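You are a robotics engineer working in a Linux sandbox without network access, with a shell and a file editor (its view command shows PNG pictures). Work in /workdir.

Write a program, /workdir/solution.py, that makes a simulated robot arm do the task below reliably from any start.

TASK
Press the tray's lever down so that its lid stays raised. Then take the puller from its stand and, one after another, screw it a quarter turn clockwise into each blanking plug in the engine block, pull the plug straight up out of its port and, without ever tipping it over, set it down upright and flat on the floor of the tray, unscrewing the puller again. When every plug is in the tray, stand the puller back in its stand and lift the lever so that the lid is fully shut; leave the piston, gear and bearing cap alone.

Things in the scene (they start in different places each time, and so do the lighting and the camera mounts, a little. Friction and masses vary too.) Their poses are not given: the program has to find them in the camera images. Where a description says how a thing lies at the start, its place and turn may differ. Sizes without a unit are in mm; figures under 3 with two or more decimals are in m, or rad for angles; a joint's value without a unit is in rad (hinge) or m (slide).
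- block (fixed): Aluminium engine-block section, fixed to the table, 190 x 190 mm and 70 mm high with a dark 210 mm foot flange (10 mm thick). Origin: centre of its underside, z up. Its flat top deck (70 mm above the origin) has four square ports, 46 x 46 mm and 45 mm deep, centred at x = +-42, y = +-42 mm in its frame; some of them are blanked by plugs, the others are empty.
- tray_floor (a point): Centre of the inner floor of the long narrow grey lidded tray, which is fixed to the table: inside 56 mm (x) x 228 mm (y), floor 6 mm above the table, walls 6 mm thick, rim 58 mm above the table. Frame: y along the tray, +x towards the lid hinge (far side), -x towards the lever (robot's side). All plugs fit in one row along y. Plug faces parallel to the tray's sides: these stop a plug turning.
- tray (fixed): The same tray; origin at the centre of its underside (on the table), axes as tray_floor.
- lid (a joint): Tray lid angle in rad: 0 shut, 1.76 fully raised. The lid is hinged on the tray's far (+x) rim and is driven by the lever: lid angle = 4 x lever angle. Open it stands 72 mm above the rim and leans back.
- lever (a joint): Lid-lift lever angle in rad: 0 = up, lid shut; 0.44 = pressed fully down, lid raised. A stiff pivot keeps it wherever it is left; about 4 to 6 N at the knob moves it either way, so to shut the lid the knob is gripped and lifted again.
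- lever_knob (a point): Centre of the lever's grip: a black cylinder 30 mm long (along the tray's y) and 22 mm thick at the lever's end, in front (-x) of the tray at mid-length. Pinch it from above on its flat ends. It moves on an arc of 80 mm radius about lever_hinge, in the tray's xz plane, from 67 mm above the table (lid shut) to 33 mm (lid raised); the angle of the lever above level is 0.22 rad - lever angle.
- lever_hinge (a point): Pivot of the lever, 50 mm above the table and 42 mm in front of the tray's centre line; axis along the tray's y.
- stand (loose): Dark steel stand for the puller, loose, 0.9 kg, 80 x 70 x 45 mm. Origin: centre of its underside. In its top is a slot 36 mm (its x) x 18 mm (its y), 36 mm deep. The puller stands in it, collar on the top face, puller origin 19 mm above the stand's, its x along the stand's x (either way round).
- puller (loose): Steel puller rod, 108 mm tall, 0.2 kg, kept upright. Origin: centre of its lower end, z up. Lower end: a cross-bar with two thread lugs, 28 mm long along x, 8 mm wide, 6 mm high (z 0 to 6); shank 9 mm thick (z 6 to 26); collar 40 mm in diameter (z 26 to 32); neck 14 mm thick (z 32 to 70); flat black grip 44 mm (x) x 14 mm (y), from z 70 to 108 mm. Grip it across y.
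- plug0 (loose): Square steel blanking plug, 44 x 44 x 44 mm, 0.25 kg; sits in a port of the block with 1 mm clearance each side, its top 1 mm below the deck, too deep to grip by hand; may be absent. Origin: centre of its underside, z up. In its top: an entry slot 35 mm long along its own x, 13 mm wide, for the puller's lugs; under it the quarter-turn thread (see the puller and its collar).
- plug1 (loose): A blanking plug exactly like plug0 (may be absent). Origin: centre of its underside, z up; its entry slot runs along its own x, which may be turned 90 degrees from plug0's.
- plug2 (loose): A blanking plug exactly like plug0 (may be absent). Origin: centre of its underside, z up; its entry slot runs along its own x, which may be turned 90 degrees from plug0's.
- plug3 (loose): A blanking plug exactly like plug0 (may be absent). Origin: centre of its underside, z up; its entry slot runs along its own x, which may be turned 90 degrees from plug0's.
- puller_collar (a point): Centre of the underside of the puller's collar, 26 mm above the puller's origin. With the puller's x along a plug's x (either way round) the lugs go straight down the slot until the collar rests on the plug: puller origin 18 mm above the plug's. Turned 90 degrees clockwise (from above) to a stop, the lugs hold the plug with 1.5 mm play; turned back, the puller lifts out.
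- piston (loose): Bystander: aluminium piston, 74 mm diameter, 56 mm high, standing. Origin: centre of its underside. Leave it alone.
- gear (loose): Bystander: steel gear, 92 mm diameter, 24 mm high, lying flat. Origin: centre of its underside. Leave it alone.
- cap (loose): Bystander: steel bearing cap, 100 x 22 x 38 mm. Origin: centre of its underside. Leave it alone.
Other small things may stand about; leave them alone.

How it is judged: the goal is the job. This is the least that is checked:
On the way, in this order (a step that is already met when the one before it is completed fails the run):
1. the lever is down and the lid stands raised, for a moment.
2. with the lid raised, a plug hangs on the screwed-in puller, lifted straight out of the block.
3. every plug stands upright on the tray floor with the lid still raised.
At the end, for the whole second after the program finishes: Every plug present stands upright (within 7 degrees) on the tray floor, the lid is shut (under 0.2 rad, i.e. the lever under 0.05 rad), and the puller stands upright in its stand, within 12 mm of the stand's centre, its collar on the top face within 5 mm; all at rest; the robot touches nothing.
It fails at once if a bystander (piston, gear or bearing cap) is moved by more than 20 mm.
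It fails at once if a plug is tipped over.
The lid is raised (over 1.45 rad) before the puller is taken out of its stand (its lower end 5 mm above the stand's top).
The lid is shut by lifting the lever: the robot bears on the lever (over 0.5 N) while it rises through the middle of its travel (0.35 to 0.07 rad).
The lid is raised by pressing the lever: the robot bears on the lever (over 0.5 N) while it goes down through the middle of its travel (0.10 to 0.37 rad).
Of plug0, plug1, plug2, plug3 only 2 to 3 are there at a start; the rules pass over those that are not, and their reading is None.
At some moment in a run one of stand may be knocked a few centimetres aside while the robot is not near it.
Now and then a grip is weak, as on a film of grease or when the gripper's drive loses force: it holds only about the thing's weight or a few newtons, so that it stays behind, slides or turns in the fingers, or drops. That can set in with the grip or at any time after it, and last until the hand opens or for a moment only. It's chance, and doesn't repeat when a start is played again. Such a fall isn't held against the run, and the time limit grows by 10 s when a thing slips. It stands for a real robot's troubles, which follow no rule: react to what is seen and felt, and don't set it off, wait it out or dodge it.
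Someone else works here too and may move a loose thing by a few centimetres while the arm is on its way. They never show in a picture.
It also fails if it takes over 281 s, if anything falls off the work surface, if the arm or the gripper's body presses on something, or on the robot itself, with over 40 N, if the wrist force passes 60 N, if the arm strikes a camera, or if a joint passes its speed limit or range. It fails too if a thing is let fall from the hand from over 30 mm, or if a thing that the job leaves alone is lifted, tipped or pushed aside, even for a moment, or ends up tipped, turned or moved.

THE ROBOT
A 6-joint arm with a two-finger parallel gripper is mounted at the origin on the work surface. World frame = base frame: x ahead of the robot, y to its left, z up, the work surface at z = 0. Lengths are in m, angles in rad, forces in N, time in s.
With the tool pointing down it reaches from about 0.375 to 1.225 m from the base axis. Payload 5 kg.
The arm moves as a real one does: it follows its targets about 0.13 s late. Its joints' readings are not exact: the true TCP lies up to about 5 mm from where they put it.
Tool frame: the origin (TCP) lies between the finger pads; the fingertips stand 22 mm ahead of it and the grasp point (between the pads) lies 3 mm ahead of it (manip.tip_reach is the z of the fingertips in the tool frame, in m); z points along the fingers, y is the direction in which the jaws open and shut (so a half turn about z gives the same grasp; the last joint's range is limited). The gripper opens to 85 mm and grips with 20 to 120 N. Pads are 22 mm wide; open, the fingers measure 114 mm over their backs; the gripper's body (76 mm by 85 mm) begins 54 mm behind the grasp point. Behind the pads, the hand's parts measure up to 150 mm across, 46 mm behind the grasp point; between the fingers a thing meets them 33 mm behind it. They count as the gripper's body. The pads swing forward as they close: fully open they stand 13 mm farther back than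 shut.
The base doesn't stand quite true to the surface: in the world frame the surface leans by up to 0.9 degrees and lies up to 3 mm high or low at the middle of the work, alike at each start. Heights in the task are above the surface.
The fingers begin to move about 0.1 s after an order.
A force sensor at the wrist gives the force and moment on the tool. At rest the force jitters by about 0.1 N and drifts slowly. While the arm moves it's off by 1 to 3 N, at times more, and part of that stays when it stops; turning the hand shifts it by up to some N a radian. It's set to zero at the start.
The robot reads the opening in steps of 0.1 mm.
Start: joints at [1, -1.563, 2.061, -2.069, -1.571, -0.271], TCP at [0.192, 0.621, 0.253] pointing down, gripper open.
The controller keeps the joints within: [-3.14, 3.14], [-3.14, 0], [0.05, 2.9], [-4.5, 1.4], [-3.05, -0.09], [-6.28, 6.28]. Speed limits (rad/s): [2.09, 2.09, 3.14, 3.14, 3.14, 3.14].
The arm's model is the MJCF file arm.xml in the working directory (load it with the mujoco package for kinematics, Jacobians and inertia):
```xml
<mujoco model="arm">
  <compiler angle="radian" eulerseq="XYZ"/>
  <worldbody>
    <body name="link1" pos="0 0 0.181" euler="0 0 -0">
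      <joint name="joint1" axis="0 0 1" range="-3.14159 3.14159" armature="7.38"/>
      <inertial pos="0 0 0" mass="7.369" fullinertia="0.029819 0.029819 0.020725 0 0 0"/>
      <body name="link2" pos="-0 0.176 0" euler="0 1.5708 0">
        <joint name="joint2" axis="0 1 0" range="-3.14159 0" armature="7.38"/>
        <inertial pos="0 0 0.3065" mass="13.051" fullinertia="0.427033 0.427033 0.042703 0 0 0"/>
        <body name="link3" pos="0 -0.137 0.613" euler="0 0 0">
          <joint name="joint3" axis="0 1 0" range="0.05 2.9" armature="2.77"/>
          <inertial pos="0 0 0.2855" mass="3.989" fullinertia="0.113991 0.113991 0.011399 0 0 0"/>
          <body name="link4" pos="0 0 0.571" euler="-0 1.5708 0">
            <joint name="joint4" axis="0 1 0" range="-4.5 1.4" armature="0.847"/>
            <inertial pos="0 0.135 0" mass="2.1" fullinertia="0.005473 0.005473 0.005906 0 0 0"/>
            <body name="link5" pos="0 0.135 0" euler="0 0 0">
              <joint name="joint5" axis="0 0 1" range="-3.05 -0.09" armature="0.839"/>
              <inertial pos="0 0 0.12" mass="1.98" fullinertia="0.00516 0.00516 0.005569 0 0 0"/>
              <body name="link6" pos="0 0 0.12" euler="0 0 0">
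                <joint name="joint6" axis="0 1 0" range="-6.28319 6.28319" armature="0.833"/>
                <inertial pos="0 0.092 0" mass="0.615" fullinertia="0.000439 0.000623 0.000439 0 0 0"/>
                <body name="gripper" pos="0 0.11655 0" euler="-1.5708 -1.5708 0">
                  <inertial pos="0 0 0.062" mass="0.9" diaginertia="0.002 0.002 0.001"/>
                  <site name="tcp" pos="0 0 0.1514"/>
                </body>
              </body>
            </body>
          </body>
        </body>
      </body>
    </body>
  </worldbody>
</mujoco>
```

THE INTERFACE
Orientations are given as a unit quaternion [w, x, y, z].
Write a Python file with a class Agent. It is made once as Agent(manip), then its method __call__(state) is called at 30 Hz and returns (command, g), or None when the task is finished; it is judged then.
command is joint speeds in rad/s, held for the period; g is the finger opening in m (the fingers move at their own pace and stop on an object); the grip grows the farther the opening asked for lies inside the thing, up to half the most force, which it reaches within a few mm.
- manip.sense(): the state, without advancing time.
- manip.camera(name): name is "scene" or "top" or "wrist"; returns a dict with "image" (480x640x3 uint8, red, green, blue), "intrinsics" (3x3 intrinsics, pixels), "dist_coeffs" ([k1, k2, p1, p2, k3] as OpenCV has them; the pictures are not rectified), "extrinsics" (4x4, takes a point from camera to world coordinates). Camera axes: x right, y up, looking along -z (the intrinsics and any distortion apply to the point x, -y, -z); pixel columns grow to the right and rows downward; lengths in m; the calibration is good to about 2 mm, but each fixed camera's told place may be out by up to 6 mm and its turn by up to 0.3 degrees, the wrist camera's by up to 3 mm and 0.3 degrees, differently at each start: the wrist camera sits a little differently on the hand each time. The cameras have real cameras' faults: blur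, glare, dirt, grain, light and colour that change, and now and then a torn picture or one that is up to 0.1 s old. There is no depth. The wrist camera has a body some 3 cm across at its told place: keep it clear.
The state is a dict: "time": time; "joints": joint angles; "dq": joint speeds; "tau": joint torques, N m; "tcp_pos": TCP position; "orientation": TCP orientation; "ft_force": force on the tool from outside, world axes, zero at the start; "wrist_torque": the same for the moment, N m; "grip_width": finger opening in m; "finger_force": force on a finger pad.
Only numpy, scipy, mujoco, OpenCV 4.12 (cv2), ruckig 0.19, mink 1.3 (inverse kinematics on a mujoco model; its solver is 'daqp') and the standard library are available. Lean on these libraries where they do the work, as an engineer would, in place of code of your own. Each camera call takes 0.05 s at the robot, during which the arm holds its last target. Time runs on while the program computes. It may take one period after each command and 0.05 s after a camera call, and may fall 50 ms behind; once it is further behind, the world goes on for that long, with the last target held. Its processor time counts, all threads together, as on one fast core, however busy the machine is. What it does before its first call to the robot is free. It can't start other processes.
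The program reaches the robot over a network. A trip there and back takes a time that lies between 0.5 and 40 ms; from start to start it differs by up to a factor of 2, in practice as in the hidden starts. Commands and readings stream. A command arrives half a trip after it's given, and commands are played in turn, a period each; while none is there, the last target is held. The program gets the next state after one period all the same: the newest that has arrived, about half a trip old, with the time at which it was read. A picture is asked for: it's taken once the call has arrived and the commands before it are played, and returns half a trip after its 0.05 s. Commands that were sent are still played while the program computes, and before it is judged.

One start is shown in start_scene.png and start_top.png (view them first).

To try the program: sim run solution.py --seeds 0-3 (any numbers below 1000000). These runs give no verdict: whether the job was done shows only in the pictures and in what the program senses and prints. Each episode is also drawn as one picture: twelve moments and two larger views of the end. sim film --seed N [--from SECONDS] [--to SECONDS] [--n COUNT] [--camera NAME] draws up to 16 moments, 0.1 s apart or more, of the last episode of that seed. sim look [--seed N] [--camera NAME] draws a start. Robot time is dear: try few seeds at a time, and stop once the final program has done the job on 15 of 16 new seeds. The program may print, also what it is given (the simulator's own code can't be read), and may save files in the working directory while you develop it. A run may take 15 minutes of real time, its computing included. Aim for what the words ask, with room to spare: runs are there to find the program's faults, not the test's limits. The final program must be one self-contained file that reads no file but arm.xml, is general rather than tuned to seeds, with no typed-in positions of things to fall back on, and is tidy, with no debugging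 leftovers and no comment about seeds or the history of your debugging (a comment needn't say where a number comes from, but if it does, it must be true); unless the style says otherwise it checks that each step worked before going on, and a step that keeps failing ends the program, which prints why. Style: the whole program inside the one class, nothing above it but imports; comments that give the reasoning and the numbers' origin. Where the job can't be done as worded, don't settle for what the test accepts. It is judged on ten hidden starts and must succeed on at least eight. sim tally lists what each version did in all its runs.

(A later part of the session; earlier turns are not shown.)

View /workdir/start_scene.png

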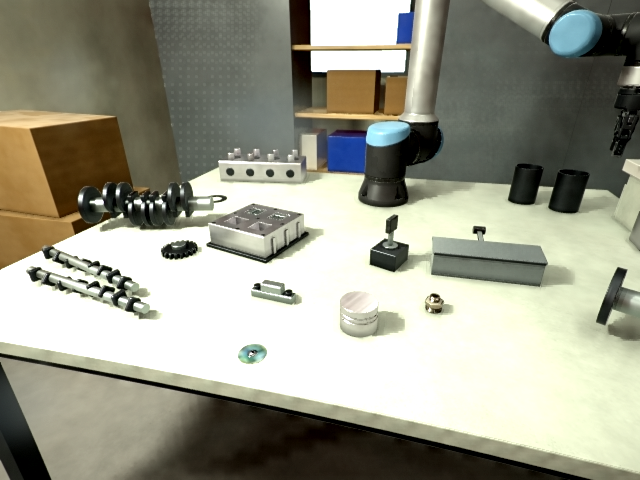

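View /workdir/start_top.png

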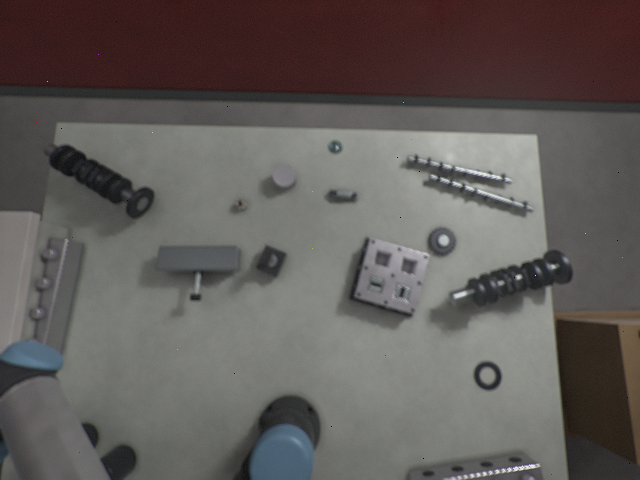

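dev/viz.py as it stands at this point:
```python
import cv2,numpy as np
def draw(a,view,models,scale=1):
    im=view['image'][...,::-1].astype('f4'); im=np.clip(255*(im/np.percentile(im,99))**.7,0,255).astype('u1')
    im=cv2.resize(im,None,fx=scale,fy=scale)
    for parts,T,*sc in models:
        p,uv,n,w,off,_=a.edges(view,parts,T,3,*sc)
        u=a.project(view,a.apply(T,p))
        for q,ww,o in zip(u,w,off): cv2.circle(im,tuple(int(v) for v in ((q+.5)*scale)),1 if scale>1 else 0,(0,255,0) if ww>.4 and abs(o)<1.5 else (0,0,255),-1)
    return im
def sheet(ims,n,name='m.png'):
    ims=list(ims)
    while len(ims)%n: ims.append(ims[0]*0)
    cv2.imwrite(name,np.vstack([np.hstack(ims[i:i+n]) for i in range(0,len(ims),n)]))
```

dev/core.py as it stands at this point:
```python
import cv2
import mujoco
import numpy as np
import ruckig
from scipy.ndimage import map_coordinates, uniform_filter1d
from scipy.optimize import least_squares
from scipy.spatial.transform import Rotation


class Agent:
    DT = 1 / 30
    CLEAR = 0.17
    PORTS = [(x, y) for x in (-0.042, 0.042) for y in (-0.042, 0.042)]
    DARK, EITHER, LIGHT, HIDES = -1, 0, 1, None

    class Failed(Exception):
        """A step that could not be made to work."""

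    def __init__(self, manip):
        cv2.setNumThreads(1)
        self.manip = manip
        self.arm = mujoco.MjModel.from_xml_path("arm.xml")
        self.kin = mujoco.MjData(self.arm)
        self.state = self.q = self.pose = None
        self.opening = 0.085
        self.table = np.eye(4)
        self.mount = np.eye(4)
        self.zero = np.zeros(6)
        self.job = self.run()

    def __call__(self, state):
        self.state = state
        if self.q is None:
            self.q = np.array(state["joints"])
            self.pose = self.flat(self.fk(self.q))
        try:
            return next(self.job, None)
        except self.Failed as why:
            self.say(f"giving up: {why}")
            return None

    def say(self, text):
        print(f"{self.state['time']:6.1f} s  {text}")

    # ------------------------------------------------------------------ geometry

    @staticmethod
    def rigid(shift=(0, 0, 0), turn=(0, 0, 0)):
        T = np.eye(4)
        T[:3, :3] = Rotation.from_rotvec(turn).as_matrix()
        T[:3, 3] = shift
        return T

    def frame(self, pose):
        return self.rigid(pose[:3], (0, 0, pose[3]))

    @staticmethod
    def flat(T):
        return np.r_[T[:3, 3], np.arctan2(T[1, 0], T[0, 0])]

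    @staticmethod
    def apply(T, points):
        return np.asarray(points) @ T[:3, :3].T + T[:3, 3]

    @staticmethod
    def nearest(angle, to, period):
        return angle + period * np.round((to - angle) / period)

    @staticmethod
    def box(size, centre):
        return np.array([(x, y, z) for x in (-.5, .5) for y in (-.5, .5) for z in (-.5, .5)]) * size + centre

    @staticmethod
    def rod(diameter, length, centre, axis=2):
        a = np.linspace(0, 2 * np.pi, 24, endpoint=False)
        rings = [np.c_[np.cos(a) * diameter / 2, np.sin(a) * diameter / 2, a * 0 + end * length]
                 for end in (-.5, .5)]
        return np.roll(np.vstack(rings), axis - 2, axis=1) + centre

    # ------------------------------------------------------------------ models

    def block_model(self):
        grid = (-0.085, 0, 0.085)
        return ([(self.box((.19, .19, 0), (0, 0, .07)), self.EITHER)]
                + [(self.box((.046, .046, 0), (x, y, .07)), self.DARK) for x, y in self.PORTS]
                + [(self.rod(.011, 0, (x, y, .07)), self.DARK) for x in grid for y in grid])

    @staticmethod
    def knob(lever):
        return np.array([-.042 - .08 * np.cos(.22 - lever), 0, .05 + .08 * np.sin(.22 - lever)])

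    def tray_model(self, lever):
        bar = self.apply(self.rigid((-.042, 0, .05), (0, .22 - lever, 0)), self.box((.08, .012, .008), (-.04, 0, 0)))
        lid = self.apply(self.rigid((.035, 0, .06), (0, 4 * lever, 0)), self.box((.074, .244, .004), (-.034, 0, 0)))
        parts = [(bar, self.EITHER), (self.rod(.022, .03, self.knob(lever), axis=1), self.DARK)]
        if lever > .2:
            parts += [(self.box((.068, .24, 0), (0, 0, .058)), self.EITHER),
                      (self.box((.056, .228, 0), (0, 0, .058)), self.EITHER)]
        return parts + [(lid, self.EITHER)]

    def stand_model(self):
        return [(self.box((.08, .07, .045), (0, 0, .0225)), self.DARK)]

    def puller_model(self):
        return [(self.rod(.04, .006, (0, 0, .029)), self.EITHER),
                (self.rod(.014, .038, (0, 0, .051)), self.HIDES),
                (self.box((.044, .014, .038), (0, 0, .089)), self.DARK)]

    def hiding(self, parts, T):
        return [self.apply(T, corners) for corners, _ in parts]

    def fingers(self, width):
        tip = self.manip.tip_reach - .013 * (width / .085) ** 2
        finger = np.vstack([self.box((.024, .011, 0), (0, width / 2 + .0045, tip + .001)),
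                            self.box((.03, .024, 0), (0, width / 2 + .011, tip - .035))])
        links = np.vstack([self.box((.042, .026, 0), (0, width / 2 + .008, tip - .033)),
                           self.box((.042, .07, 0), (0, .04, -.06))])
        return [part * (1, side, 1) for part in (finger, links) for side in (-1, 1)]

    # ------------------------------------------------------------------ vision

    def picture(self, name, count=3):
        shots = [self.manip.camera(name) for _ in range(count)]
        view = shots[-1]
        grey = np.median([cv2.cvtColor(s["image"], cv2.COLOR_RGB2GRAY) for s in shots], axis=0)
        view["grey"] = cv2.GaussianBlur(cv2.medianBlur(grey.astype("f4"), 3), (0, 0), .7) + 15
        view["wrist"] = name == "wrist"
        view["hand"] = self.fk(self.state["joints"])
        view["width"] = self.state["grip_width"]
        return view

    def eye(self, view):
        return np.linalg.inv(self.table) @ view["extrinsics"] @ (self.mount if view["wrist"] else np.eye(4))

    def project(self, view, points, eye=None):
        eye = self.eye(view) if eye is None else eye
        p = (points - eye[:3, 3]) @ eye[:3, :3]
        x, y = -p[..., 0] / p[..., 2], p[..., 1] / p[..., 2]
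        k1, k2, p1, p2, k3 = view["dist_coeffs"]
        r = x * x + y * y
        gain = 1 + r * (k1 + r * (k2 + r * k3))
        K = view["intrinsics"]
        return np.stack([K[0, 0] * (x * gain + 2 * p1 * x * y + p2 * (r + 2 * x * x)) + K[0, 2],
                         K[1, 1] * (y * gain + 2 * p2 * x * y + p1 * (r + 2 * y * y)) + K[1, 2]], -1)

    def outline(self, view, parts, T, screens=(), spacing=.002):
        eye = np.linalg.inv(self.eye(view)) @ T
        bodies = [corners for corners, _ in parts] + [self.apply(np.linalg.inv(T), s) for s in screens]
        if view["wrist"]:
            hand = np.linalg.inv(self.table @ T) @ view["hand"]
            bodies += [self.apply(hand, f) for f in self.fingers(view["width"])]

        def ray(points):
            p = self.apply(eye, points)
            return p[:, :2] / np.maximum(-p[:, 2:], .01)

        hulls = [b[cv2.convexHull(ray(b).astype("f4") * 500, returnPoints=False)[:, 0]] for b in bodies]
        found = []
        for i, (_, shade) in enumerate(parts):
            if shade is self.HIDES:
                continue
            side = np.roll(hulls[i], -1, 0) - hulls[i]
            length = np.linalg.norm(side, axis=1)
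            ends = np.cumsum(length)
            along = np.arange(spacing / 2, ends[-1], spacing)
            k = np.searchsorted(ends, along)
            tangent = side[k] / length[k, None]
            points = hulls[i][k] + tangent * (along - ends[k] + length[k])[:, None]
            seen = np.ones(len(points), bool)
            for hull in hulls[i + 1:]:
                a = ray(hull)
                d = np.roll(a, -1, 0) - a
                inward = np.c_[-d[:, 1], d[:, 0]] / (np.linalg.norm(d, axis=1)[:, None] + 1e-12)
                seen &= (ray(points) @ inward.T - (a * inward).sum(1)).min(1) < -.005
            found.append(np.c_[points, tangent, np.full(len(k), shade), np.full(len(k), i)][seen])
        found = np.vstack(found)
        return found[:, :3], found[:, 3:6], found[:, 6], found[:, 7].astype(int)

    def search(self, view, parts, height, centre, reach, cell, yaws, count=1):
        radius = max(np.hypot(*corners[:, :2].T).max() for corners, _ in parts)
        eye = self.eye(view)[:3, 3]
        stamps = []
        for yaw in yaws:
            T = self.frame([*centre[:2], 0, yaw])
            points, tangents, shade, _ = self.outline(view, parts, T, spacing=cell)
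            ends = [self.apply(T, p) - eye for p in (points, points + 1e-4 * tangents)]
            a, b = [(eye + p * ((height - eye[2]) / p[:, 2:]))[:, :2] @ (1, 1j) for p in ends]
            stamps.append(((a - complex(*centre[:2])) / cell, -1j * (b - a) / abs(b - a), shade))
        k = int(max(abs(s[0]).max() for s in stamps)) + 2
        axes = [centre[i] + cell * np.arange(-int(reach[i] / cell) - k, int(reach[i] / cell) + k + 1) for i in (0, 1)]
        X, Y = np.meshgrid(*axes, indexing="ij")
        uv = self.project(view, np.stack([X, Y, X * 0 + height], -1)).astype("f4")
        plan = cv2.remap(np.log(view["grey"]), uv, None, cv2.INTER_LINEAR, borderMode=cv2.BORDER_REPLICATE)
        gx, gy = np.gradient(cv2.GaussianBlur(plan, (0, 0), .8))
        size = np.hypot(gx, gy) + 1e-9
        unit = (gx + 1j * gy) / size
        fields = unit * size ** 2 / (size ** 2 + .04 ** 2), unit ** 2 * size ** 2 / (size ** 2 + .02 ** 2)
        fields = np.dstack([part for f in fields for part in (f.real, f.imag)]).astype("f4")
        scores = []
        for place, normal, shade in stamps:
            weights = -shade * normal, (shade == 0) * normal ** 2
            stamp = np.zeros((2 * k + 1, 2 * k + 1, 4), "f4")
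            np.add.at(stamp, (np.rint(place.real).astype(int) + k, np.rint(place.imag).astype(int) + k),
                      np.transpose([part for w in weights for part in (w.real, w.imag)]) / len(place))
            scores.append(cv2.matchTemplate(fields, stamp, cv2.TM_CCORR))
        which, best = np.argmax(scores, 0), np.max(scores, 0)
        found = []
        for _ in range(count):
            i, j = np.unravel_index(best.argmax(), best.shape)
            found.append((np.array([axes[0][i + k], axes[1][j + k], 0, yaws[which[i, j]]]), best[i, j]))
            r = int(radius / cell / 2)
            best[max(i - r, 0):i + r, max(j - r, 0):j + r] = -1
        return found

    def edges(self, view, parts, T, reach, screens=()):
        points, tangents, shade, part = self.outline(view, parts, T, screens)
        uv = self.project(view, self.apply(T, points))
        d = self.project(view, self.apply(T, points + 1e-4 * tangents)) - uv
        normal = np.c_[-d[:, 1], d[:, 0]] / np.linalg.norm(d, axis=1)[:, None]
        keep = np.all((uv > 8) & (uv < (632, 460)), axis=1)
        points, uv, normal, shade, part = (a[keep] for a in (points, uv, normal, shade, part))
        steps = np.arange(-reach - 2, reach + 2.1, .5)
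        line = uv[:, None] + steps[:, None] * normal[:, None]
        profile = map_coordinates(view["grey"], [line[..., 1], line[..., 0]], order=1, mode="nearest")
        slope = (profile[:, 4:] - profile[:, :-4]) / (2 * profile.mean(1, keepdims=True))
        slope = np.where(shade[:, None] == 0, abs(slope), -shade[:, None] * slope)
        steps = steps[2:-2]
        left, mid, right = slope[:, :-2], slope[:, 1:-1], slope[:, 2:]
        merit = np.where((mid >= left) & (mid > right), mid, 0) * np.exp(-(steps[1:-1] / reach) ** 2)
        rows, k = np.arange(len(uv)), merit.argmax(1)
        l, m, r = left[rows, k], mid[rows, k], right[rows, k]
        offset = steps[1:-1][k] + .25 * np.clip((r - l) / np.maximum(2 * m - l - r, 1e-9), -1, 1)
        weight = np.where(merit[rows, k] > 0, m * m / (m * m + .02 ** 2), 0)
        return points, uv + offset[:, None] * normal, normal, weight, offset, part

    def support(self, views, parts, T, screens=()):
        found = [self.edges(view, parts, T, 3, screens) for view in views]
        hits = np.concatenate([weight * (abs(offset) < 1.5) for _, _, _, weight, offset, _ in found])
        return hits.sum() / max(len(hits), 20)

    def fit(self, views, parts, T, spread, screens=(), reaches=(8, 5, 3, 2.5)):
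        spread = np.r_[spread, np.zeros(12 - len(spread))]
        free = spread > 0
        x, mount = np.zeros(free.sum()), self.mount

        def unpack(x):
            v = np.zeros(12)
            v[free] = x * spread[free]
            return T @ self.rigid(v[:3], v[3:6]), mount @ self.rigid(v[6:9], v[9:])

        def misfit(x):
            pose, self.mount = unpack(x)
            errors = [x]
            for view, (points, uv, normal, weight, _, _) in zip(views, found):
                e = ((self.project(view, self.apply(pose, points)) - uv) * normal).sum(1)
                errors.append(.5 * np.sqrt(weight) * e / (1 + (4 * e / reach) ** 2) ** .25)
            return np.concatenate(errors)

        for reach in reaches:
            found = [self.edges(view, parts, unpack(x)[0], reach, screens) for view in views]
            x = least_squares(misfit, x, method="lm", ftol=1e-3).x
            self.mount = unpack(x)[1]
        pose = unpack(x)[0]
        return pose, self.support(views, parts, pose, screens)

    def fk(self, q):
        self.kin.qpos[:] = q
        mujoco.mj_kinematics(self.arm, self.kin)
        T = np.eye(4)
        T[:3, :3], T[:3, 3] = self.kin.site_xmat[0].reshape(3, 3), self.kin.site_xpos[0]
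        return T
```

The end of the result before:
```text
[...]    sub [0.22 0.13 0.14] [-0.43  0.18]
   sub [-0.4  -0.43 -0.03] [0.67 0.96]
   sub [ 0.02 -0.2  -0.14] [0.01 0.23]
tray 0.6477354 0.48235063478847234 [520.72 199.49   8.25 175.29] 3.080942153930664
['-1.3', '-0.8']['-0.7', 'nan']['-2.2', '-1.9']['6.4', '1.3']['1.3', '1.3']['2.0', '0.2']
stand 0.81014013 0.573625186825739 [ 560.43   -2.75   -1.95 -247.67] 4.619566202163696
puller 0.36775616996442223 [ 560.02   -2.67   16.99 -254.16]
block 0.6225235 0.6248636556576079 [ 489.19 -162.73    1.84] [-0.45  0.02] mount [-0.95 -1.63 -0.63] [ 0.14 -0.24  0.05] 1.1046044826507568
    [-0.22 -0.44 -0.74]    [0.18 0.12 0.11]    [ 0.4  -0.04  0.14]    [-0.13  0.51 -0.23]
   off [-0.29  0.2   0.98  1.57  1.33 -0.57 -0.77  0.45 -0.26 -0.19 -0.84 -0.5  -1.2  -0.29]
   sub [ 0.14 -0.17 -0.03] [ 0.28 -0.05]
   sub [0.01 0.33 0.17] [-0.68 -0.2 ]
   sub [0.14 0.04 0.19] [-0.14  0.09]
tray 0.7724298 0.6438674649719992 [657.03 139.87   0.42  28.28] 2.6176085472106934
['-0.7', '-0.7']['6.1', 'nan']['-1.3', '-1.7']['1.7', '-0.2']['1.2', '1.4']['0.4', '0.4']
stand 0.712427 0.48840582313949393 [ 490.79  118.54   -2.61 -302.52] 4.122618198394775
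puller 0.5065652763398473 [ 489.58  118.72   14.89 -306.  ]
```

```bash
cd /workdir; cat > dev/t3.py <<'E'
import sys,pickle,glob,time; sys.path.insert(0,'dev')
from core import *; from viz import *
np.set_printoptions(precision=2,suppress=True,linewidth=200)
class M:
    tip_reach=.022
    def camera(s,n): return dict(s.c)
Agent.run=lambda s:None
for f in sorted(glob.glob('data/c2*')):
  print()
  for gam in (1,2.2):
    d=pickle.load(open(f,'rb')); m=M(); a=Agent(m); V=[]
    for c in d['V']: m.c=c; a.state=c['st']; V.append(a.picture('wrist',1)); V[-1]['grey']=V[-1]['grey']**gam
    B=d['B'][0]; B,s=a.search(V[5],a.block_model(),.07,B,(.02,.02),.0015,B[2]+np.radians(np.arange(-6,7,1.5)))[0]
    T0,sup=a.fit(V[4:],a.block_model(),a.frame(B),[.01,.01,.01,.01,.01,.05,.002,.002,.002,.002,.002,.002],reaches=(12,8))
    m0=a.mount
    for g in (.086,.0855,.085,.0845):
        a.mount=np.eye(4)
        mod=[(a.rod(.0105, 0, (x, y, .07)), -1) for x in (-g,0,g) for y in (-g,0,g)]
        T,sup=a.fit(V[4:],mod,T0,[.01,.01,.01,.01,.01,.05,.002,.002,.002,.002,.002,.002],reaches=(12,8,5,3,3))
        p,uv,n,w,off,part=[np.concatenate(z) for z in zip(*[a.edges(v,mod,T,3) for v in V[4:]])]
        print(gam,g,'%.2f %.2f'%(np.median(off),off.std()),T[:3,3]*1e3,np.degrees(T[:2,2]),'mount',a.mount[:3,3]*1e3,np.degrees(Rotation.from_matrix(a.mount[:3,:3]).as_rotvec()),np.array([(a.fit([v],mod,T,[.01,.01,.01,0,0,.05])[0]-T)[2,3]*1e3 for v in V[4:]]))
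    yaw=a.flat(T)[3]; a.table=T@a.rigid(turn=(0,0,-yaw))@a.rigid(-T[:3,3]*[1,1,0])
    tm=a.tray_model(0); tm[2]=(a.box((.076,.248,.004),(0,0,.06)),0)
    B=d['T'][0]; B,s=a.search(V[0],tm,.06,B,(.03,.03),.0015,B[2]+np.radians(np.arange(-6,7,1.5)))[0]
    T,sup=a.fit(V[:2],tm,a.frame(B),[.01,.01,.003,0,0,.05]); print('tray',s,sup,a.flat(T)*1e3)
    for v in V[:2]:
      p,uv,n,w,off,part=a.edges(v,tm,T,6)
      for k in range(3):
        for ax in (0,1): print(['%.1f'%np.median(off[(part==k)&(s*n[:,ax]>.9)]) for s in (-1,1)],end='')
      print()
E
python dev/t3.py 2>/dev/null
```

```text

1 0.086 0.14 0.72 [ 515.28 -177.35    0.44] [0.1  0.15] mount [-0.99 -1.78 -0.51] [-0.   -0.03  0.01] [-0.11 -0.09 -0.08  0.5 ]
1 0.0855 0.08 0.69 [ 515.23 -177.34    1.7 ] [0.12 0.15] mount [-0.98 -2.04 -0.66] [-0.01 -0.03  0.01] [-0.05  0.01 -0.05  0.22]
1 0.085 0.02 0.69 [ 515.18 -177.31    2.94] [0.13 0.14] mount [-0.97 -2.31 -0.8 ] [-0.02 -0.03  0.01] [ 0.03  0.1  -0.   -0.1 ]
1 0.0845 -0.03 0.70 [ 515.15 -177.31    4.2 ] [0.12 0.14] mount [-0.97 -2.6  -0.95] [-0.02 -0.04  0.01] [ 0.08  0.15  0.02 -0.48]
tray 0.7460226 0.7218070958363386 [566.99 209.51  -0.24 -70.3 ]
['-1.5', '-1.3']['nan', 'nan']['-1.3', '-2.6']['0.7', '-4.9']['0.1', '-1.8']['0.8', '0.3']
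['-1.0', '-0.2']['0.5', 'nan']['-2.3', '-1.5']['0.3', '-4.7']['0.1', '0.3']['nan', '0.1']
2.2 0.086 1.27 1.05 [ 515.34 -177.5     0.19] [-0.15  0.18] mount [-0.87 -1.4  -0.37] [-0.   -0.02 -0.  ] [-0.08 -0.52 -0.46  1.14]
2.2 0.0855 1.28 0.90 [ 515.26 -177.47    1.38] [-0.12  0.16] mount [-0.89 -1.77 -0.54] [ 0.   -0.03 -0.  ] [ 0.01 -0.42 -0.28  0.84]
2.2 0.085 1.21 0.87 [ 515.21 -177.43    2.54] [-0.08  0.14] mount [-0.9  -2.07 -0.7 ] [-0.   -0.03  0.  ] [ 0.17 -0.26 -0.11  0.53]
2.2 0.0845 1.16 0.87 [ 515.15 -177.41    3.71] [-0.04  0.14] mount [-0.91 -2.38 -0.85] [ 0.   -0.03  0.  ] [ 0.29 -0.14  0.18  0.29]
tray 0.8276797 0.6890133091329014 [567.34 209.52   0.27 -69.97]
['-0.5', '-0.9']['nan', 'nan']['0.2', '-1.3']['1.7', '-4.0']['0.2', '-1.5']['1.3', '0.3']
['-0.8', '0.1']['1.1', 'nan']['-1.3', '-0.6']['1.5', '-3.9']['0.5', '0.2']['nan', '0.1']

1 0.086 0.22 0.72 [ 554.   -275.3     3.26] [0.09 0.18] mount [-0.14 -0.03  0.07] [ 0.01 -0.07 -0.  ] [-0.28  0.02  0.06  0.33]
1 0.0855 0.18 0.68 [ 554.02 -275.36    4.46] [0.07 0.2 ] mount [-0.13 -0.33 -0.08] [ 0.01 -0.07 -0.  ] [-0.21  0.11  0.09 -0.01]
1 0.085 0.12 0.69 [ 554.02 -275.4     5.7 ] [0.08 0.2 ] mount [-0.14 -0.59 -0.23] [ 0.   -0.08 -0.  ] [-0.17  0.19  0.09 -0.36]
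1 0.0845 0.08 0.70 [ 554.05 -275.43    6.93] [0.06 0.2 ] mount [-0.11 -0.86 -0.37] [-0.01 -0.08 -0.  ] [-0.12  0.28  0.1  -0.67]
tray 0.8472792 0.6877675089749445 [493.93 371.43  -1.11  17.38]
['0.4', '-0.3']['nan', 'nan']['-1.9', '-1.4']['-1.2', '-2.6']['0.1', '-0.4']['1.3', '0.2']
['-0.9', '0.3']['4.1', 'nan']['-2.7', '-0.8']['-1.2', '-3.0']['0.3', '0.4']['nan', '0.9']
2.2 0.086 1.41 0.97 [ 553.85 -275.55    3.26] [0.18 0.2 ] mount [0.16 0.13 0.13] [ 0.01 -0.02  0.  ] [-0.62 -0.89  0.76  0.88]
2.2 0.0855 1.33 0.97 [ 553.82 -275.58    4.37] [0.19 0.22] mount [ 0.13 -0.16 -0.02] [ 0.01 -0.03  0.  ] [-0.42 -0.66  0.88  0.66]
2.2 0.085 1.29 0.92 [ 553.8  -275.56    5.52] [0.2  0.22] mount [ 0.09 -0.43 -0.16] [ 0.   -0.03  0.  ] [-0.27 -0.48  0.94  0.13]
2.2 0.0845 1.26 0.91 [ 553.78 -275.6     6.68] [0.22 0.22] mount [ 0.1  -0.76 -0.32] [ 0.   -0.04  0.  ] [-0.13 -0.42  0.98 -0.08]
tray 0.89326715 0.738340252742645 [494.59 371.67  -0.49  21.6 ]
['0.6', '-0.2']['nan', 'nan']['-0.4', '-1.1']['-0.5', '-1.2']['-0.1', '-0.4']['0.5', '0.4']
['-0.7', '-0.2']['3.3', 'nan']['-1.7', '-0.9']['-1.4', '-1.5']['-0.1', '0.6']['nan', '1.3']

1 0.086 0.32 0.83 [ 574.89 -339.96    1.97] [0.06 0.23] mount [-0.82  2.05  0.79] [ 0.02 -0.02  0.01] [-0.11  0.04 -0.14  0.43]
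1 0.0855 0.32 0.80 [ 574.91 -339.97    3.15] [0.06 0.23] mount [-0.82  1.76  0.64] [ 0.02 -0.02  0.01] [-0.02  0.12 -0.08  0.19]
1 0.085 0.27 0.80 [ 574.92 -339.99    4.35] [0.07 0.23] mount [-0.79  1.49  0.5 ] [ 0.01 -0.02  0.01] [ 0.05  0.2  -0.04 -0.08]
1 0.0845 0.20 0.81 [ 574.94 -340.      5.58] [0.09 0.22] mount [-0.74  1.24  0.36] [ 0.   -0.02  0.01] [ 0.08  0.24 -0.02 -0.38]
tray 0.75021154 0.6139858771711519 [521.57 199.56   3.95 173.16]
['-1.0', '-0.8']['nan', 'nan']['-2.0', '-1.9']['5.7', '3.2']['-1.4', '-1.6']['-0.5', '0.1']
['-1.2', '-0.9']['3.7', 'nan']['-2.4', '-2.2']['3.7', '0.2']['-0.2', '2.6']['nan', '-0.8']
2.2 0.086 1.14 1.25 [ 574.96 -339.99    2.42] [-0.08  0.27] mount [-0.73  1.87  0.71] [ 0.01 -0.01  0.  ] [-0.07  0.13  0.11  0.42]
2.2 0.0855 1.11 1.19 [ 574.93 -339.96    3.57] [-0.05  0.23] mount [-0.77  1.59  0.57] [ 0.01 -0.02  0.  ] [0.04 0.16 0.11 0.14]
2.2 0.085 1.10 1.07 [ 574.93 -339.94    4.68] [-0.05  0.21] mount [-0.78  1.33  0.43] [ 0.01 -0.02  0.  ] [ 0.17  0.25  0.17 -0.11]
2.2 0.0845 1.09 1.02 [ 574.93 -339.93    5.78] [-0.04  0.2 ] mount [-0.77  1.09  0.3 ] [ 0.01 -0.02  0.  ] [ 0.31  0.41  0.3  -0.3 ]
tray 0.79443836 0.685764774170483 [521.69 199.97   3.65 177.42]
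['-0.4', '-0.3']['nan', 'nan']['-0.7', '-1.4']['6.0', '0.6']['-1.6', '-1.4']['-0.5', '0.6']
['-0.9', '-0.3']['3.9', 'nan']['-1.3', '-1.7']['4.1', '0.8']['-0.8', '3.0']['nan', '-0.4']

1 0.086 0.09 0.64 [ 489.29 -162.82   -0.48] [0.   0.05] mount [-0.04 -0.22 -0.01] [ 0.03 -0.05  0.  ] [-0.16 -0.16  0.01  0.53]
1 0.0855 0.05 0.64 [ 489.25 -162.83    0.78] [0.01 0.05] mount [-0.05 -0.5  -0.16] [ 0.02 -0.05  0.  ] [-0.13 -0.08  0.01  0.18]
1 0.085 0.00 0.65 [ 489.18 -162.78    2.08] [0.03 0.02] mount [-0.08 -0.76 -0.3 ] [ 0.01 -0.06  0.01] [-0.12 -0.03 -0.02 -0.22]
1 0.0845 -0.02 0.65 [ 489.15 -162.81    3.31] [0.02 0.04] mount [-0.05 -1.02 -0.45] [ 0.   -0.05  0.  ] [-0.06  0.06  0.01 -0.52]
tray 0.7699729 0.5825020658219514 [657.93 139.84  -1.56  26.98]
['-0.6', '-0.6']['nan', 'nan']['-1.4', '-1.5']['-1.4', '-4.7']['-0.8', '-1.3']['0.0', '0.1']
['-1.2', '-0.3']['3.5', 'nan']['-2.1', '-2.3']['-1.4', '-5.4']['0.3', '0.6']['nan', '-0.0']
2.2 0.086 1.06 1.05 [ 489.41 -163.02   -0.86] [-0.32  0.02] mount [0.18 0.08 0.11] [ 0.02 -0.02  0.  ] [-0.54 -0.26  0.72  0.66]
2.2 0.0855 1.05 1.00 [ 489.31 -163.01    0.36] [-0.25  0.03] mount [ 0.16 -0.22 -0.04] [ 0.02 -0.03  0.  ] [-0.45 -0.18  0.77  0.31]
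2.2 0.085 0.99 0.99 [ 489.18 -163.01    1.59] [-0.15  0.03] mount [ 0.14 -0.54 -0.2 ] [ 0.02 -0.03  0.  ] [-0.33 -0.09  0.78  0.04]
2.2 0.0845 0.94 0.97 [ 489.2  -162.96    2.88] [-0.18  0.03] mount [ 0.09 -0.79 -0.34] [ 0.   -0.04  0.  ] [-0.3  -0.03  0.77 -0.23]
tray 0.82089514 0.6337532584647908 [658.23 139.78  -1.65  27.28]
['-0.7', '-0.9']['nan', 'nan']['-0.4', '-0.5']['-0.2', '-4.7']['-0.5', '-1.4']['-2.2', '0.0']
['-1.5', '-0.2']['4.0', 'nan']['-1.3', '-1.1']['-0.3', '-5.4']['0.6', '0.7']['nan', '-0.1']
```

```bash
cd /workdir; python - <<'E'
s=open('dev/core.py').read()
s=s.replace("self.rod(.011, 0,","self.rod(.0105, 0,").replace("self.box((.074, .244, .004), (-.034, 0, 0))","self.box((.075, .248, .004), (-.0355, 0, 0))")
open('dev/core.py','w').write(s)
E
cat > dev/mot.py <<'E'

    def step(self, pose):
        goal = self.table @ self.frame(pose) @ np.diag([1., -1, -1, 1])
        q, J = self.q.copy(), np.zeros((6, 6))
        for _ in range(2):
            now = self.fk(q)
            mujoco.mj_comPos(self.arm, self.kin)
            mujoco.mj_jacSite(self.arm, self.kin, J[:3], J[3:], 0)
            turn = Rotation.from_matrix(goal[:3, :3] @ now[:3, :3].T).as_rotvec()
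            q += np.linalg.solve(J, np.r_[goal[:3, 3] - now[:3, 3], turn])
        speed = (q - self.q) / self.DT
        speed /= max(1, abs(speed).max() / 1.8)
        self.q, self.pose = self.q + speed * self.DT, np.array(pose, float)
        return speed, self.opening

    def wait(self, seconds):
        for _ in range(round(seconds / self.DT)):
            yield self.step(self.pose)

    def here(self):
        pose = self.flat(np.linalg.inv(self.table) @ self.fk(self.state["joints"]))
        pose[3] = self.nearest(pose[3], self.pose[3], 2 * np.pi)
        return pose

    def wrench(self):
        return np.r_[self.state["ft_force"], self.state["wrist_torque"]] - self.zero

    def sense(self, settle=.3):
        yield from self.wait(settle)
        samples = []
        for _ in range(5):
            yield self.step(self.pose)
            samples.append(self.wrench())
        return np.mean(samples, 0)

    def tare(self, settle=.3):
        self.zero = self.zero + (yield from self.sense(settle))

    def move(self, goal, speed=.35):
        ask = ruckig.InputParameter(4)
        ask.current_position, ask.target_position = list(self.pose), list(goal)
        ask.max_velocity, ask.max_acceleration, ask.max_jerk = [speed] * 3 + [1.5], [1.] * 3 + [4.], [6.] * 3 + [25.]
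        ask.synchronization = ruckig.Synchronization.Phase
        path = ruckig.Trajectory(4)
        ruckig.Ruckig(4).calculate(ask, path)
        for k in range(1, int(path.duration / self.DT) + 2):
            yield self.step(np.array(path.at_time(min(k * self.DT, path.duration))[0]))

    def travel(self, goal, over=None):
        over = self.CLEAR if over is None else over
        if self.pose[2] < over - 1e-4:
            yield from self.move(np.r_[self.pose[:2], over, self.pose[3]])
        yield from self.move(np.r_[goal[:2], max(goal[2], over), goal[3]])
        yield from self.move(goal)

    def glide(self, change, speed, force, torque=.6, give=0.):
        change = np.array(change, float)
        length = np.linalg.norm(change * (1, 1, 1, .02))
        way = change[:3] / max(np.linalg.norm(change[:3]), 1e-9)
        done, v = 0, 0
        while done < length - 1e-9:
            w = self.wrench()
            if -w[:3] @ way > force or np.linalg.norm(w[:3]) > force + 15 or -w[5] * np.sign(change[3]) > torque:
                return False
            v = min(speed, v + .2 * self.DT, np.sqrt(2 * .15 * (length - done)))
            d = min(v * self.DT, length - done)
            done += d
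            side = w[:2] - np.clip(w[:2], -1, 1)
            yield self.step(self.pose + change * d / length + np.r_[np.clip(give * side, -.005, .005) * self.DT, 0, 0])
        return True

    def jaws(self, opening):
        self.opening = opening
        yield from self.wait(.25)
        for _ in range(20):
            before = self.state["grip_width"]
            yield from self.wait(.1)
            if abs(self.state["grip_width"] - before) < .00025:
                break
        return self.state["grip_width"]

    def look(self, settle=.45):
        yield from self.wait(settle)
        return self.picture("wrist")

    def look_at(self, point, yaw, height, ahead=0., aside=0.):
        back = (height + .12 - point[2]) * .34 - .1 + ahead
        place = point[:2] + self.apply(self.frame([0, 0, 0, yaw]), (back, aside, 0))[:2]
        yield from self.travel(np.r_[place, height, yaw])
        return (yield from self.look())

    def run(self):
        top = self.picture("top")
        area = ((.65, 0), (.33, .6), .004)
        blocks = self.search(top, self.block_model()[:5], .07, *area, np.radians(np.arange(-45, 45, 3)), 3)
        trays = self.search(top, self.tray_model(0), .06, *area, np.radians(np.arange(-45, 45, 2.5)), 3)
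        stands = self.search(top, self.stand_model(), .03, *area, np.radians(np.arange(-90, 90, 7.5)), 3)
        print([round(float(s),2) for _,s in blocks+trays+stands])
        b = blocks[0][0] + (0, 0, .07, 0)
        V = []
        for turn, h, aside in ((1, .21, 0), (0, .21, .06), (0, .21, -.06), (-1, .21, 0), (-1, .17, -.0)):
            V.append((yield from self.look_at(b, b[3] + turn * np.pi / 2, h, aside=aside)))
        b, s = self.search(V[1], self.block_model(), .07, b, (.02, .02), .002, b[3] + np.radians(np.arange(-6, 7, 1.5)))[0]
        T, sup = self.fit(V, self.block_model(), self.frame(b), [.01, .01, .01, .01, .01, .05] + [.002] * 6, reaches=(12, 7))
        self.mount = np.eye(4)
        T, sup = self.fit(V, self.block_model()[5:], T, [.01, .01, .01, .01, .01, .05] + [.002] * 6, reaches=(10, 6, 3, 3))
        self.say(f"block {T[:3,3]*1e3} {np.degrees(T[:2,2])} {sup} {self.mount[:3,3]*1e3}")
        yaw = self.flat(T)[3]
        self.table = T @ self.rigid(turn=(0, 0, -yaw)) @ self.rigid(-T[:3, 3] * (1, 1, 0))
        self.pose = self.flat(np.linalg.inv(self.table) @ self.fk(self.q))
        block = self.flat(np.linalg.inv(self.table) @ T)
        plugs = []
        g = np.arange(-24, 25) * .001
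        X, Y = np.meshgrid(g, g, indexing="ij")
        for x, y in self.PORTS:
            P = self.apply(self.frame(block), np.stack([X + x, Y + y, X * 0 + .069], -1))
            patch = np.mean([np.log(cv2.remap(v["grey"], self.project(v, P).astype("f4"), None, cv2.INTER_LINEAR)) for v in V], 0)
            sc = [min(patch[(abs(A) < .013) & (s * B > .009) & (s * B < .015)].mean() for s in (-1, 1)) - patch[(abs(A) < .013) & (abs(B) < .004)].mean() for A, B in ((X, Y), (Y, X))]
            self.say(f"port {np.round(sc,2)}")
            if max(sc) > .25 and abs(sc[0]-sc[1])>.15:
                plugs.append(np.r_[self.apply(self.frame(block), (x, y, .025)), block[3] + np.argmax(sc) * np.pi / 2])
        t = trays[0][0] + (0, 0, .06, 0)
        V = [(yield from self.look_at(t, t[3], .22, -.02)), (yield from self.look_at(t, t[3], .17, -.07))]
        t, s = self.search(V[0], self.tray_model(0), .06, t, (.03, .03), .002, t[3] + np.radians(np.arange(-6, 7, 1.5)))[0]
        T, sup = self.fit(V, self.tray_model(0), self.frame(t), [.01, .01, .002, 0, 0, .05])
        tray = self.flat(T); self.say(f"tray {tray*1e3} {sup}")
        def at(lever): return np.r_[self.apply(T, self.knob(lever)) + (0, 0, .008), tray[3]]
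        self.opening = .05
        yield from self.travel(at(0) + (0, 0, .03, 0))
        yield from self.tare()
        yield from self.move(at(0), .06)
        self.say(f"knob {(yield from self.jaws(.028))} {self.state['finger_force']} {(yield from self.sense())}")
        for a in np.linspace(0, .4, 5)[1:]:
            yield from self.glide(at(a) - self.pose, .025, 25)
        ok = yield from self.glide(at(.5) - self.pose, .005, 16)
        self.say(f"lever {ok} {(self.here()-at(.44))*1e3} {(yield from self.sense())}")
        yield from self.jaws(.05)
        V = [(yield from self.look_at(tray + (0, 0, .06, 0), t[3], .22, -.03)), (yield from self.look_at(tray + (0, 0, .06, 0), t[3], .19, -.07))]
        T2, sup = self.fit(V, self.tray_model(.44), T, [.01, .01, .002, 0, 0, .05])
        self.say(f"open tray {self.flat(T2)*1e3} {sup}")
        s = stands[0][0] + (0, 0, .05, 0)
        both = self.stand_model() + [(c + (0, 0, .019), k) for c, k in self.puller_model()]
        V = [(yield from self.look_at(s, s[3], .18))]
        s, sc = self.search(V[0], both, .045, s, (.06, .06), .002, s[3] + np.radians(np.arange(-90, 90, 5)))[0]
        s[3] = self.nearest(s[3], 0, np.pi)
        V += [(yield from self.look_at(s + (0, 0, .05, 0), s[3] + np.pi / 2, .18))]
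        S, sup = self.fit(V, both, self.frame(s), [.01, .01, .002, 0, 0, .05])
        stand = self.flat(S); self.say(f"stand {stand*1e3} {sup}")
        H = .097
        self.opening = .04
        yield from self.travel(stand + (0, 0, .019 + H + .04, 0))
        yield from self.tare()
        yield from self.look(0)
        yield from self.move(stand + (0, 0, .019 + H, 0), .08)
        self.say(f"grip {(yield from self.jaws(0.))} {self.state['finger_force']} {(yield from self.sense())}")
        yield from self.look(0)
        yield from self.glide((0, 0, .035, 0), .04, 10)
        self.say(f"lifted {(yield from self.sense())}")
        yield from self.look(0)
        for n, p in enumerate(plugs):
            p[3] = self.nearest(p[3], self.pose[3] + .5, np.pi)
            yield from self.travel(p + (0, 0, .044 + H + .005, 0), H + .085)
            yield from self.tare()
            yield from self.look(0)
            ok = yield from self.glide((0, 0, -.026, 0), .015, 5, give=.0003)
            ok2 = yield from self.glide((0, 0, -.012, 0), .004, 4, give=.0003)
            self.say(f"seated {ok} {ok2} {(self.here()-p-(0,0,.018+H,0))*1e3} {(yield from self.sense())}")
            while self.wrench()[2] > 1:
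                yield self.step(self.pose + (0, 0, .00005, 0))
            yield from self.glide((0, 0, .0004, 0), .004, 4)
            ok = yield from self.glide((0, 0, 0, -1.45), .02, 8, give=.0003)
            ok2 = yield from self.glide((0, 0, 0, -.3), .003, 8, .25, give=.0003)
            self.say(f"turned {ok} {ok2} {(self.here()-p-(0,0,.018+H,-np.pi/2))*1e3} {(yield from self.sense())}")
            yield from self.move(np.r_[self.pose[:3], p[3] - np.pi / 2])
            yield from self.look(.2)
            ok = yield from self.glide((0, 0, .056, 0), .03, 15, give=.0003)
            self.say(f"pulled {ok} {(yield from self.sense())}")
            yield from self.look(0)
            yaw = self.nearest(tray[3], self.pose[3], np.pi / 2)
            z = self.pose[2]
            yield from self.move(np.r_[self.apply(T, (0, -.17, 0))[:2], z, yaw], .25)
            g = np.r_[self.apply(T, (0, .07 - .07 * n, .006)), yaw]
            yield from self.move(np.r_[g[:2], z, yaw], .25)
            self.say(f"over {(yield from self.sense())}")
            yield from self.look(0)
            yield from self.move(g + (0, 0, .0195 + H + .058, 0))
            ok = yield from self.glide((0, 0, -.053, 0), .03, 5, give=.0003)
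            ok2 = yield from self.glide((0, 0, -.015, 0), .004, 4, give=.0003)
            self.say(f"down {ok} {ok2} {(self.here()-g-(0,0,.018+H,0))*1e3} {(yield from self.sense())}")
            while self.wrench()[2] > 1:
                yield self.step(self.pose + (0, 0, .00005, 0))
            yield from self.glide((0, 0, .0004, 0), .004, 4)
            yield from self.look(0)
            ok = yield from self.glide((0, 0, 0, np.pi / 2), .02, 8, give=.0003)
            self.say(f"unturned {ok} {(yield from self.sense())}")
            yield from self.look(0)
            ok = yield from self.glide((0, 0, .035, 0), .02, 8, give=.0003)
            self.say(f"out {ok} {(yield from self.sense())}")
            yield from self.look(0)
            yield from self.travel(np.r_[self.apply(T, (0, -.17, 0))[:2], H + .085, self.pose[3]], H + .085)
        stand[3] = self.nearest(stand[3], self.pose[3], np.pi)
        yield from self.travel(stand + (-.03, 0, H + .1, 0))
        yield from self.look()
        yield from self.travel(stand + (0, 0, H + .055, 0))
        yield from self.tare()
        yield from self.look(0)
        ok = yield from self.glide((0, 0, -.03, 0), .015, 5, give=.0003)
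        ok2 = yield from self.glide((0, 0, -.012, 0), .004, 4, give=.0003)
        self.say(f"stood {ok} {ok2} {(self.here()-stand-(0,0,.019+H,0))*1e3} {(yield from self.sense())}")
        yield from self.jaws(.04)
        yield from self.travel(at(.44) + (0, 0, .03, 0))
        yield from self.jaws(.05)
        yield from self.tare()
        yield from self.move(at(.44), .06)
        self.say(f"knob {(yield from self.jaws(.028))} {self.state['finger_force']} {(yield from self.sense())}")
        for a in np.linspace(.44, .04, 5)[1:]:
            yield from self.glide(at(a) - self.pose, .025, 25)
        ok = yield from self.glide(at(-.06) - self.pose, .005, 16)
        self.say(f"lever {ok} {(self.here()-at(0))*1e3} {(yield from self.sense())}")
        yield from self.jaws(.05)
        yield from self.look_at(tray + (0, 0, .06, 0), t[3], .2, -.05)
E
cat > dev/log.py <<'E'


import pickle, time, traceback
np.set_printoptions(precision=2, suppress=True, linewidth=200)
Plain = Agent
class Agent(Plain):
    def __init__(s, m):
        s.L = dict(trace=[], views=[], said=[]); Plain.__init__(s, m)
    def say(s, t):
        s.L['said'].append((s.state['time'], t)); Plain.say(s, t)
    def picture(s, name, *a, **k):
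        v = Plain.picture(s, name, *a, **k); v['time'] = s.state['time']; v['pose'] = None if s.pose is None else s.pose.copy(); s.L['views'].append(v); return v
    def __call__(s, st):
        try: r = Plain.__call__(s, st)
        except Exception: print(traceback.format_exc()); r = None
        s.L['trace'].append(np.r_[st['time'], s.pose[:4], st['tcp_pos'], st['ft_force'], st['wrist_torque'], st['grip_width'], st['finger_force'], s.opening, s.zero])
        if r is None or (st['time'] > 275 and 'vars' not in s.L):
            s.L['vars'] = {k: v for k, v in vars(s).items() if isinstance(v, (np.ndarray, list, float, int))}
            n = 'data/r_%d.pkl' % (time.time() * 1000); print(n); pickle.dump(s.L, open(n, 'wb'))
        return r
E
cat dev/core.py dev/mot.py dev/log.py > dev/a1.py; time sim run dev/a1.py --seeds 2-3
```

```text
seed 2: stopped at 154.27 s: the program stopped with an error, or used up its computing time (154.27 s, 5.15 s of it while the program computed)
  peaks (forces smoothed over 0.04 s; joint_speed as a share of its limit): {'wrist_N': 47.5, 'joint_speed': 0.55}; upsets: ['stand knocked at 47.3 s']
  printed:
    Traceback (most recent call last):
      File "/workdir/dev/a1.py", line 511, in __call__
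        n = 'data/r_%d.pkl' % (time.time() * 1000); print(n); pickle.dump(s.L, open(n, 'wb'))
                                                              ~~~~~~~~~~~^^^^^^^^^^^^^^^^^^^^
    OSError: [Errno 27] File too large
    [0.64, 0.33, 0.32, 0.76, 0.4, 0.38, 0.85, 0.84, 0.83]
      15.1 s  block [ 575.3  -339.97    4.09] [-0.07  0.24] 0.9561401404819362 [-0.72  1.54  0.53]
      15.1 s  port [ 0.8  -0.03]
      15.1 s  port [-0.04  0.62]
      15.1 s  port [-0.    0.72]
      15.1 s  port [ 0.02 -0.1 ]
      20.3 s  tray [522.37 199.71   5.18 175.89] 0.607255247151488
      23.9 s  knob 0.028905000000000004 45.66704571247101 [ -4.5  -14.14   6.95  -3.8    1.16  -0.03]
      26.9 s  lever False [ 0.05 -0.51  0.05 -0.28] [-23.17 -15.96  38.34  -4.31   5.97  -0.17]
      30.8 s  open tray [523.6  200.02   0.64 176.22] 0.637610100568953
      35.1 s  stand [ 560.59   -2.5    -2.29 -249.13] 0.5796164915386138
      39.6 s  grip 0.013254000000000002 58.34585130214691 [-0.75 -0.13  1.76 -0.02  0.24  0.01]
      41.3 s  lifted [ 0.04 -0.02 -2.06  0.    0.01 -0.  ]
      48.8 s  seated True False [-0.04  0.05 -2.32 -0.  ] [-2.94  3.57 11.34  1.24  0.93 -0.  ]
      53.3 s  turned True True [  -0.07    0.03   -1.74 -160.6 ] [-0.11  0.28 -0.01  0.   -0.01  0.  ]
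      56.8 s  pulled True [-0.11  0.31 -2.69 -0.   -0.01  0.  ]
      60.8 s  over [-0.02  0.1  -2.48  0.03  0.01 -0.  ]
      67.1 s  down True False [-0.04 -0.03 -6.77 -0.01] [-6.78 -1.79 15.83 -0.53  2.34  0.02]
      70.0 s  unturned True [ 0.01 -0.01  0.05  0.02  0.01  0.  ]
      72.4 s  out True [0.13 0.03 0.14 0.02 0.01 0.  ]
      81.0 s  seated True False [-0.03 -0.01 -2.51 -0.03] [-5.24  3.84 14.24  1.42  1.78  0.02]
      85.7 s  turned True True [  -0.11    0.05   -1.88 -160.59] [-0.35 -0.   -0.06 -0.01  0.01 -0.  ]
      89.1 s  pulled True [-0.31  0.04 -2.56  0.   -0.   -0.01]
      92.5 s  over [-0.1  -0.23 -2.59  0.02  0.   -0.  ]
      98.9 s  down True False [-0.04  0.   -6.89 -0.01] [-5.73 -0.85 14.25 -0.08  1.87  0.01]
     101.8 s  unturned True [ 0.05  0.07 -0.1   0.01  0.01  0.  ]
     104.2 s  out True [ 0.08  0.18 -0.24  0.01  0.01  0.  ]
     113.1 s  seated True False [-0.05 -0.02 -2.78 -0.02] [-3.79  3.02 10.63  1.13  1.22  0.01]
     117.7 s  turned True True [  -0.12    0.09   -2.28 -160.55] [-0.51 -0.11 -0.13 -0.03  0.04 -0.  ]
     121.1 s  pulled True [-0.31 -0.01 -2.79  0.   -0.01 -0.  ]
     124.7 s  over [-0.1  -0.24 -2.64  0.02  0.01 -0.  ]
     131.1 s  down True False [-0.03 -0.01 -7.04  0.03] [-5.51 -0.02 13.55  0.19  1.8   0.02]
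     133.9 s  unturned True [ 0.08  0.01 -0.18  0.01  0.01  0.  ]
     136.4 s  out True [-0.01  0.07 -0.29  0.01  0.    0.  ]
     142.9 s  stood False False [ 0.11 -0.04 25.82 -0.01] [-7.47  3.39 33.41  1.13  2.56 -0.01]
     149.5 s  knob 0.029046000000000002 47.99999535083771 [ -6.65 -13.6   13.27  -3.69   1.84  -0.03]
     151.6 s  lever False [-1.19 -0.72 -7.29 -0.46] [ 18.9  -11.46 -38.51  -2.91  -5.     0.1 ]
    data/r_1799219845602.pkl
seed 3: stopped at 151.42 s: the program stopped with an error, or used up its computing time (151.42 s, 3.02 s of it while the program computed)
  peaks (forces smoothed over 0.04 s; joint_speed as a share of its limit): {'wrist_N': 38.59, 'joint_speed': 0.57}; upsets: ['stand knocked at 41.4 s']
  printed:
    Traceback (most recent call last):
      File "/workdir/dev/a1.py", line 511, in __call__
        n = 'data/r_%d.pkl' % (time.time() * 1000); print(n); pickle.dump(s.L, open(n, 'wb'))
                                                              ~~~~~~~~~~~^^^^^^^^^^^^^^^^^^^^
    OSError: [Errno 27] File too large
    [0.72, 0.39, 0.36, 0.77, 0.41, 0.37, 0.82, 0.78, 0.69]
      13.0 s  block [ 554.32 -275.2     5.63] [-0.02  0.11] 0.9801940627855724 [-0.03 -0.53 -0.22]
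      13.0 s  port [ 0.96 -0.05]
      13.0 s  port [-0.05  0.97]
      13.0 s  port [-0.13 -0.21]
      13.0 s  port [ 1.15 -0.02]
      18.3 s  tray [495.83 371.7   -0.6   23.27] 0.555456503185815
      21.9 s  knob 0.029046000000000002 49.61907684803009 [-2.4  -9.04  5.21 -2.33  0.54 -0.12]
      25.1 s  lever False [-0.08 -0.46 -1.55 -0.14] [-18.72 -14.61  30.37  -3.97   4.58  -0.26]
      29.2 s  open tray [495.53 371.73  -1.33  17.22] 0.6229790998295546
      33.8 s  stand [453.87  74.18  -1.75 -90.6 ] 0.642780947219837
      38.3 s  grip 0.013254000000000002 58.55486512184143 [-0.61 -0.67  2.35 -0.13  0.24  0.01]
      40.0 s  lifted [-0.02 -0.06 -2.43 -0.   -0.    0.  ]
      47.4 s  seated True False [-0.07  0.08 -1.53 -0.01] [-3.9   4.46 13.59  1.47  1.3   0.01]
      52.0 s  turned True True [  -0.13    0.12   -0.92 -160.56] [-0.24  0.04 -0.05  0.01  0.    0.  ]
      55.4 s  pulled True [-0.15  0.06 -2.59  0.    0.    0.  ]
      60.0 s  over [-0.21  0.01 -2.37  0.03  0.02  0.  ]
      65.1 s  down True False [-0.12 -0.08 -1.55 -0.02] [-4.18 -2.38 10.91 -0.69  1.45  0.03]
      67.9 s  unturned True [-0.01  0.22  0.    0.02  0.01 -0.  ]
      70.3 s  out True [ 0.1   0.23 -0.1   0.02  0.02 -0.  ]
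      79.1 s  seated True False [-0.09  0.03 -1.64 -0.02] [-5.48  4.06 15.1   1.37  1.81 -0.01]
      83.7 s  turned True True [  -0.15    0.11   -1.04 -160.54] [-0.   -0.31 -0.15 -0.03  0.02  0.  ]
      87.2 s  pulled True [-0.01 -0.21 -2.73 -0.   -0.   -0.  ]
      91.1 s  over [ 0.03 -0.34 -2.59  0.02  0.01 -0.01]
      96.1 s  down True False [-0.11 -0.06 -1.54 -0.01] [-3.9  -2.21 11.4  -0.57  1.41  0.02]
      99.0 s  unturned True [-0.07 -0.08 -0.22  0.01  0.02 -0.  ]
     101.4 s  out True [-0.02  0.11 -0.3   0.02  0.02 -0.  ]
     110.1 s  seated True False [-0.12  0.03 -2.11 -0.06] [-4.22  3.2  11.97  1.07  1.44  0.01]
     114.6 s  turned True True [  -0.16    0.07   -1.57 -160.55] [-0.51  0.41  0.29  0.1   0.25  0.01]
     118.1 s  pulled True [ 0.21  0.11 -2.61  0.   -0.01  0.  ]
     121.7 s  over [ 0.19  0.05 -2.55  0.02  0.01  0.  ]
     126.7 s  down True False [-0.09 -0.06 -1.51 -0.03] [-5.57 -2.21 14.58 -0.56  2.07  0.04]
     129.6 s  unturned True [-0.05 -0.1  -0.09  0.01  0.01  0.01]
     132.1 s  out True [ 0.01 -0.05 -0.22  0.01  0.01  0.01]
     138.2 s  stood False False [-0.18  0.02 26.02 -0.  ] [-6.01  2.31 29.    0.83  2.21 -0.02]
     145.0 s  knob 0.029046000000000002 50.21304666996002 [ -4.69 -11.51  13.73  -3.2    1.3   -0.1 ]
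     148.8 s  lever True [ 0.73 -0.45  3.46 -0.29] [ 16.89   2.26 -34.57   0.92  -4.38   0.01]
    data/r_1799219827233.pkl
seed 2 drawn, picture: /workdir/pics/film_20_2.png
seed 3 drawn, picture: /workdir/pics/film_20_3.png
2 run

real	4m49.545s
user	0m0.042s
sys	0m0.015s
```

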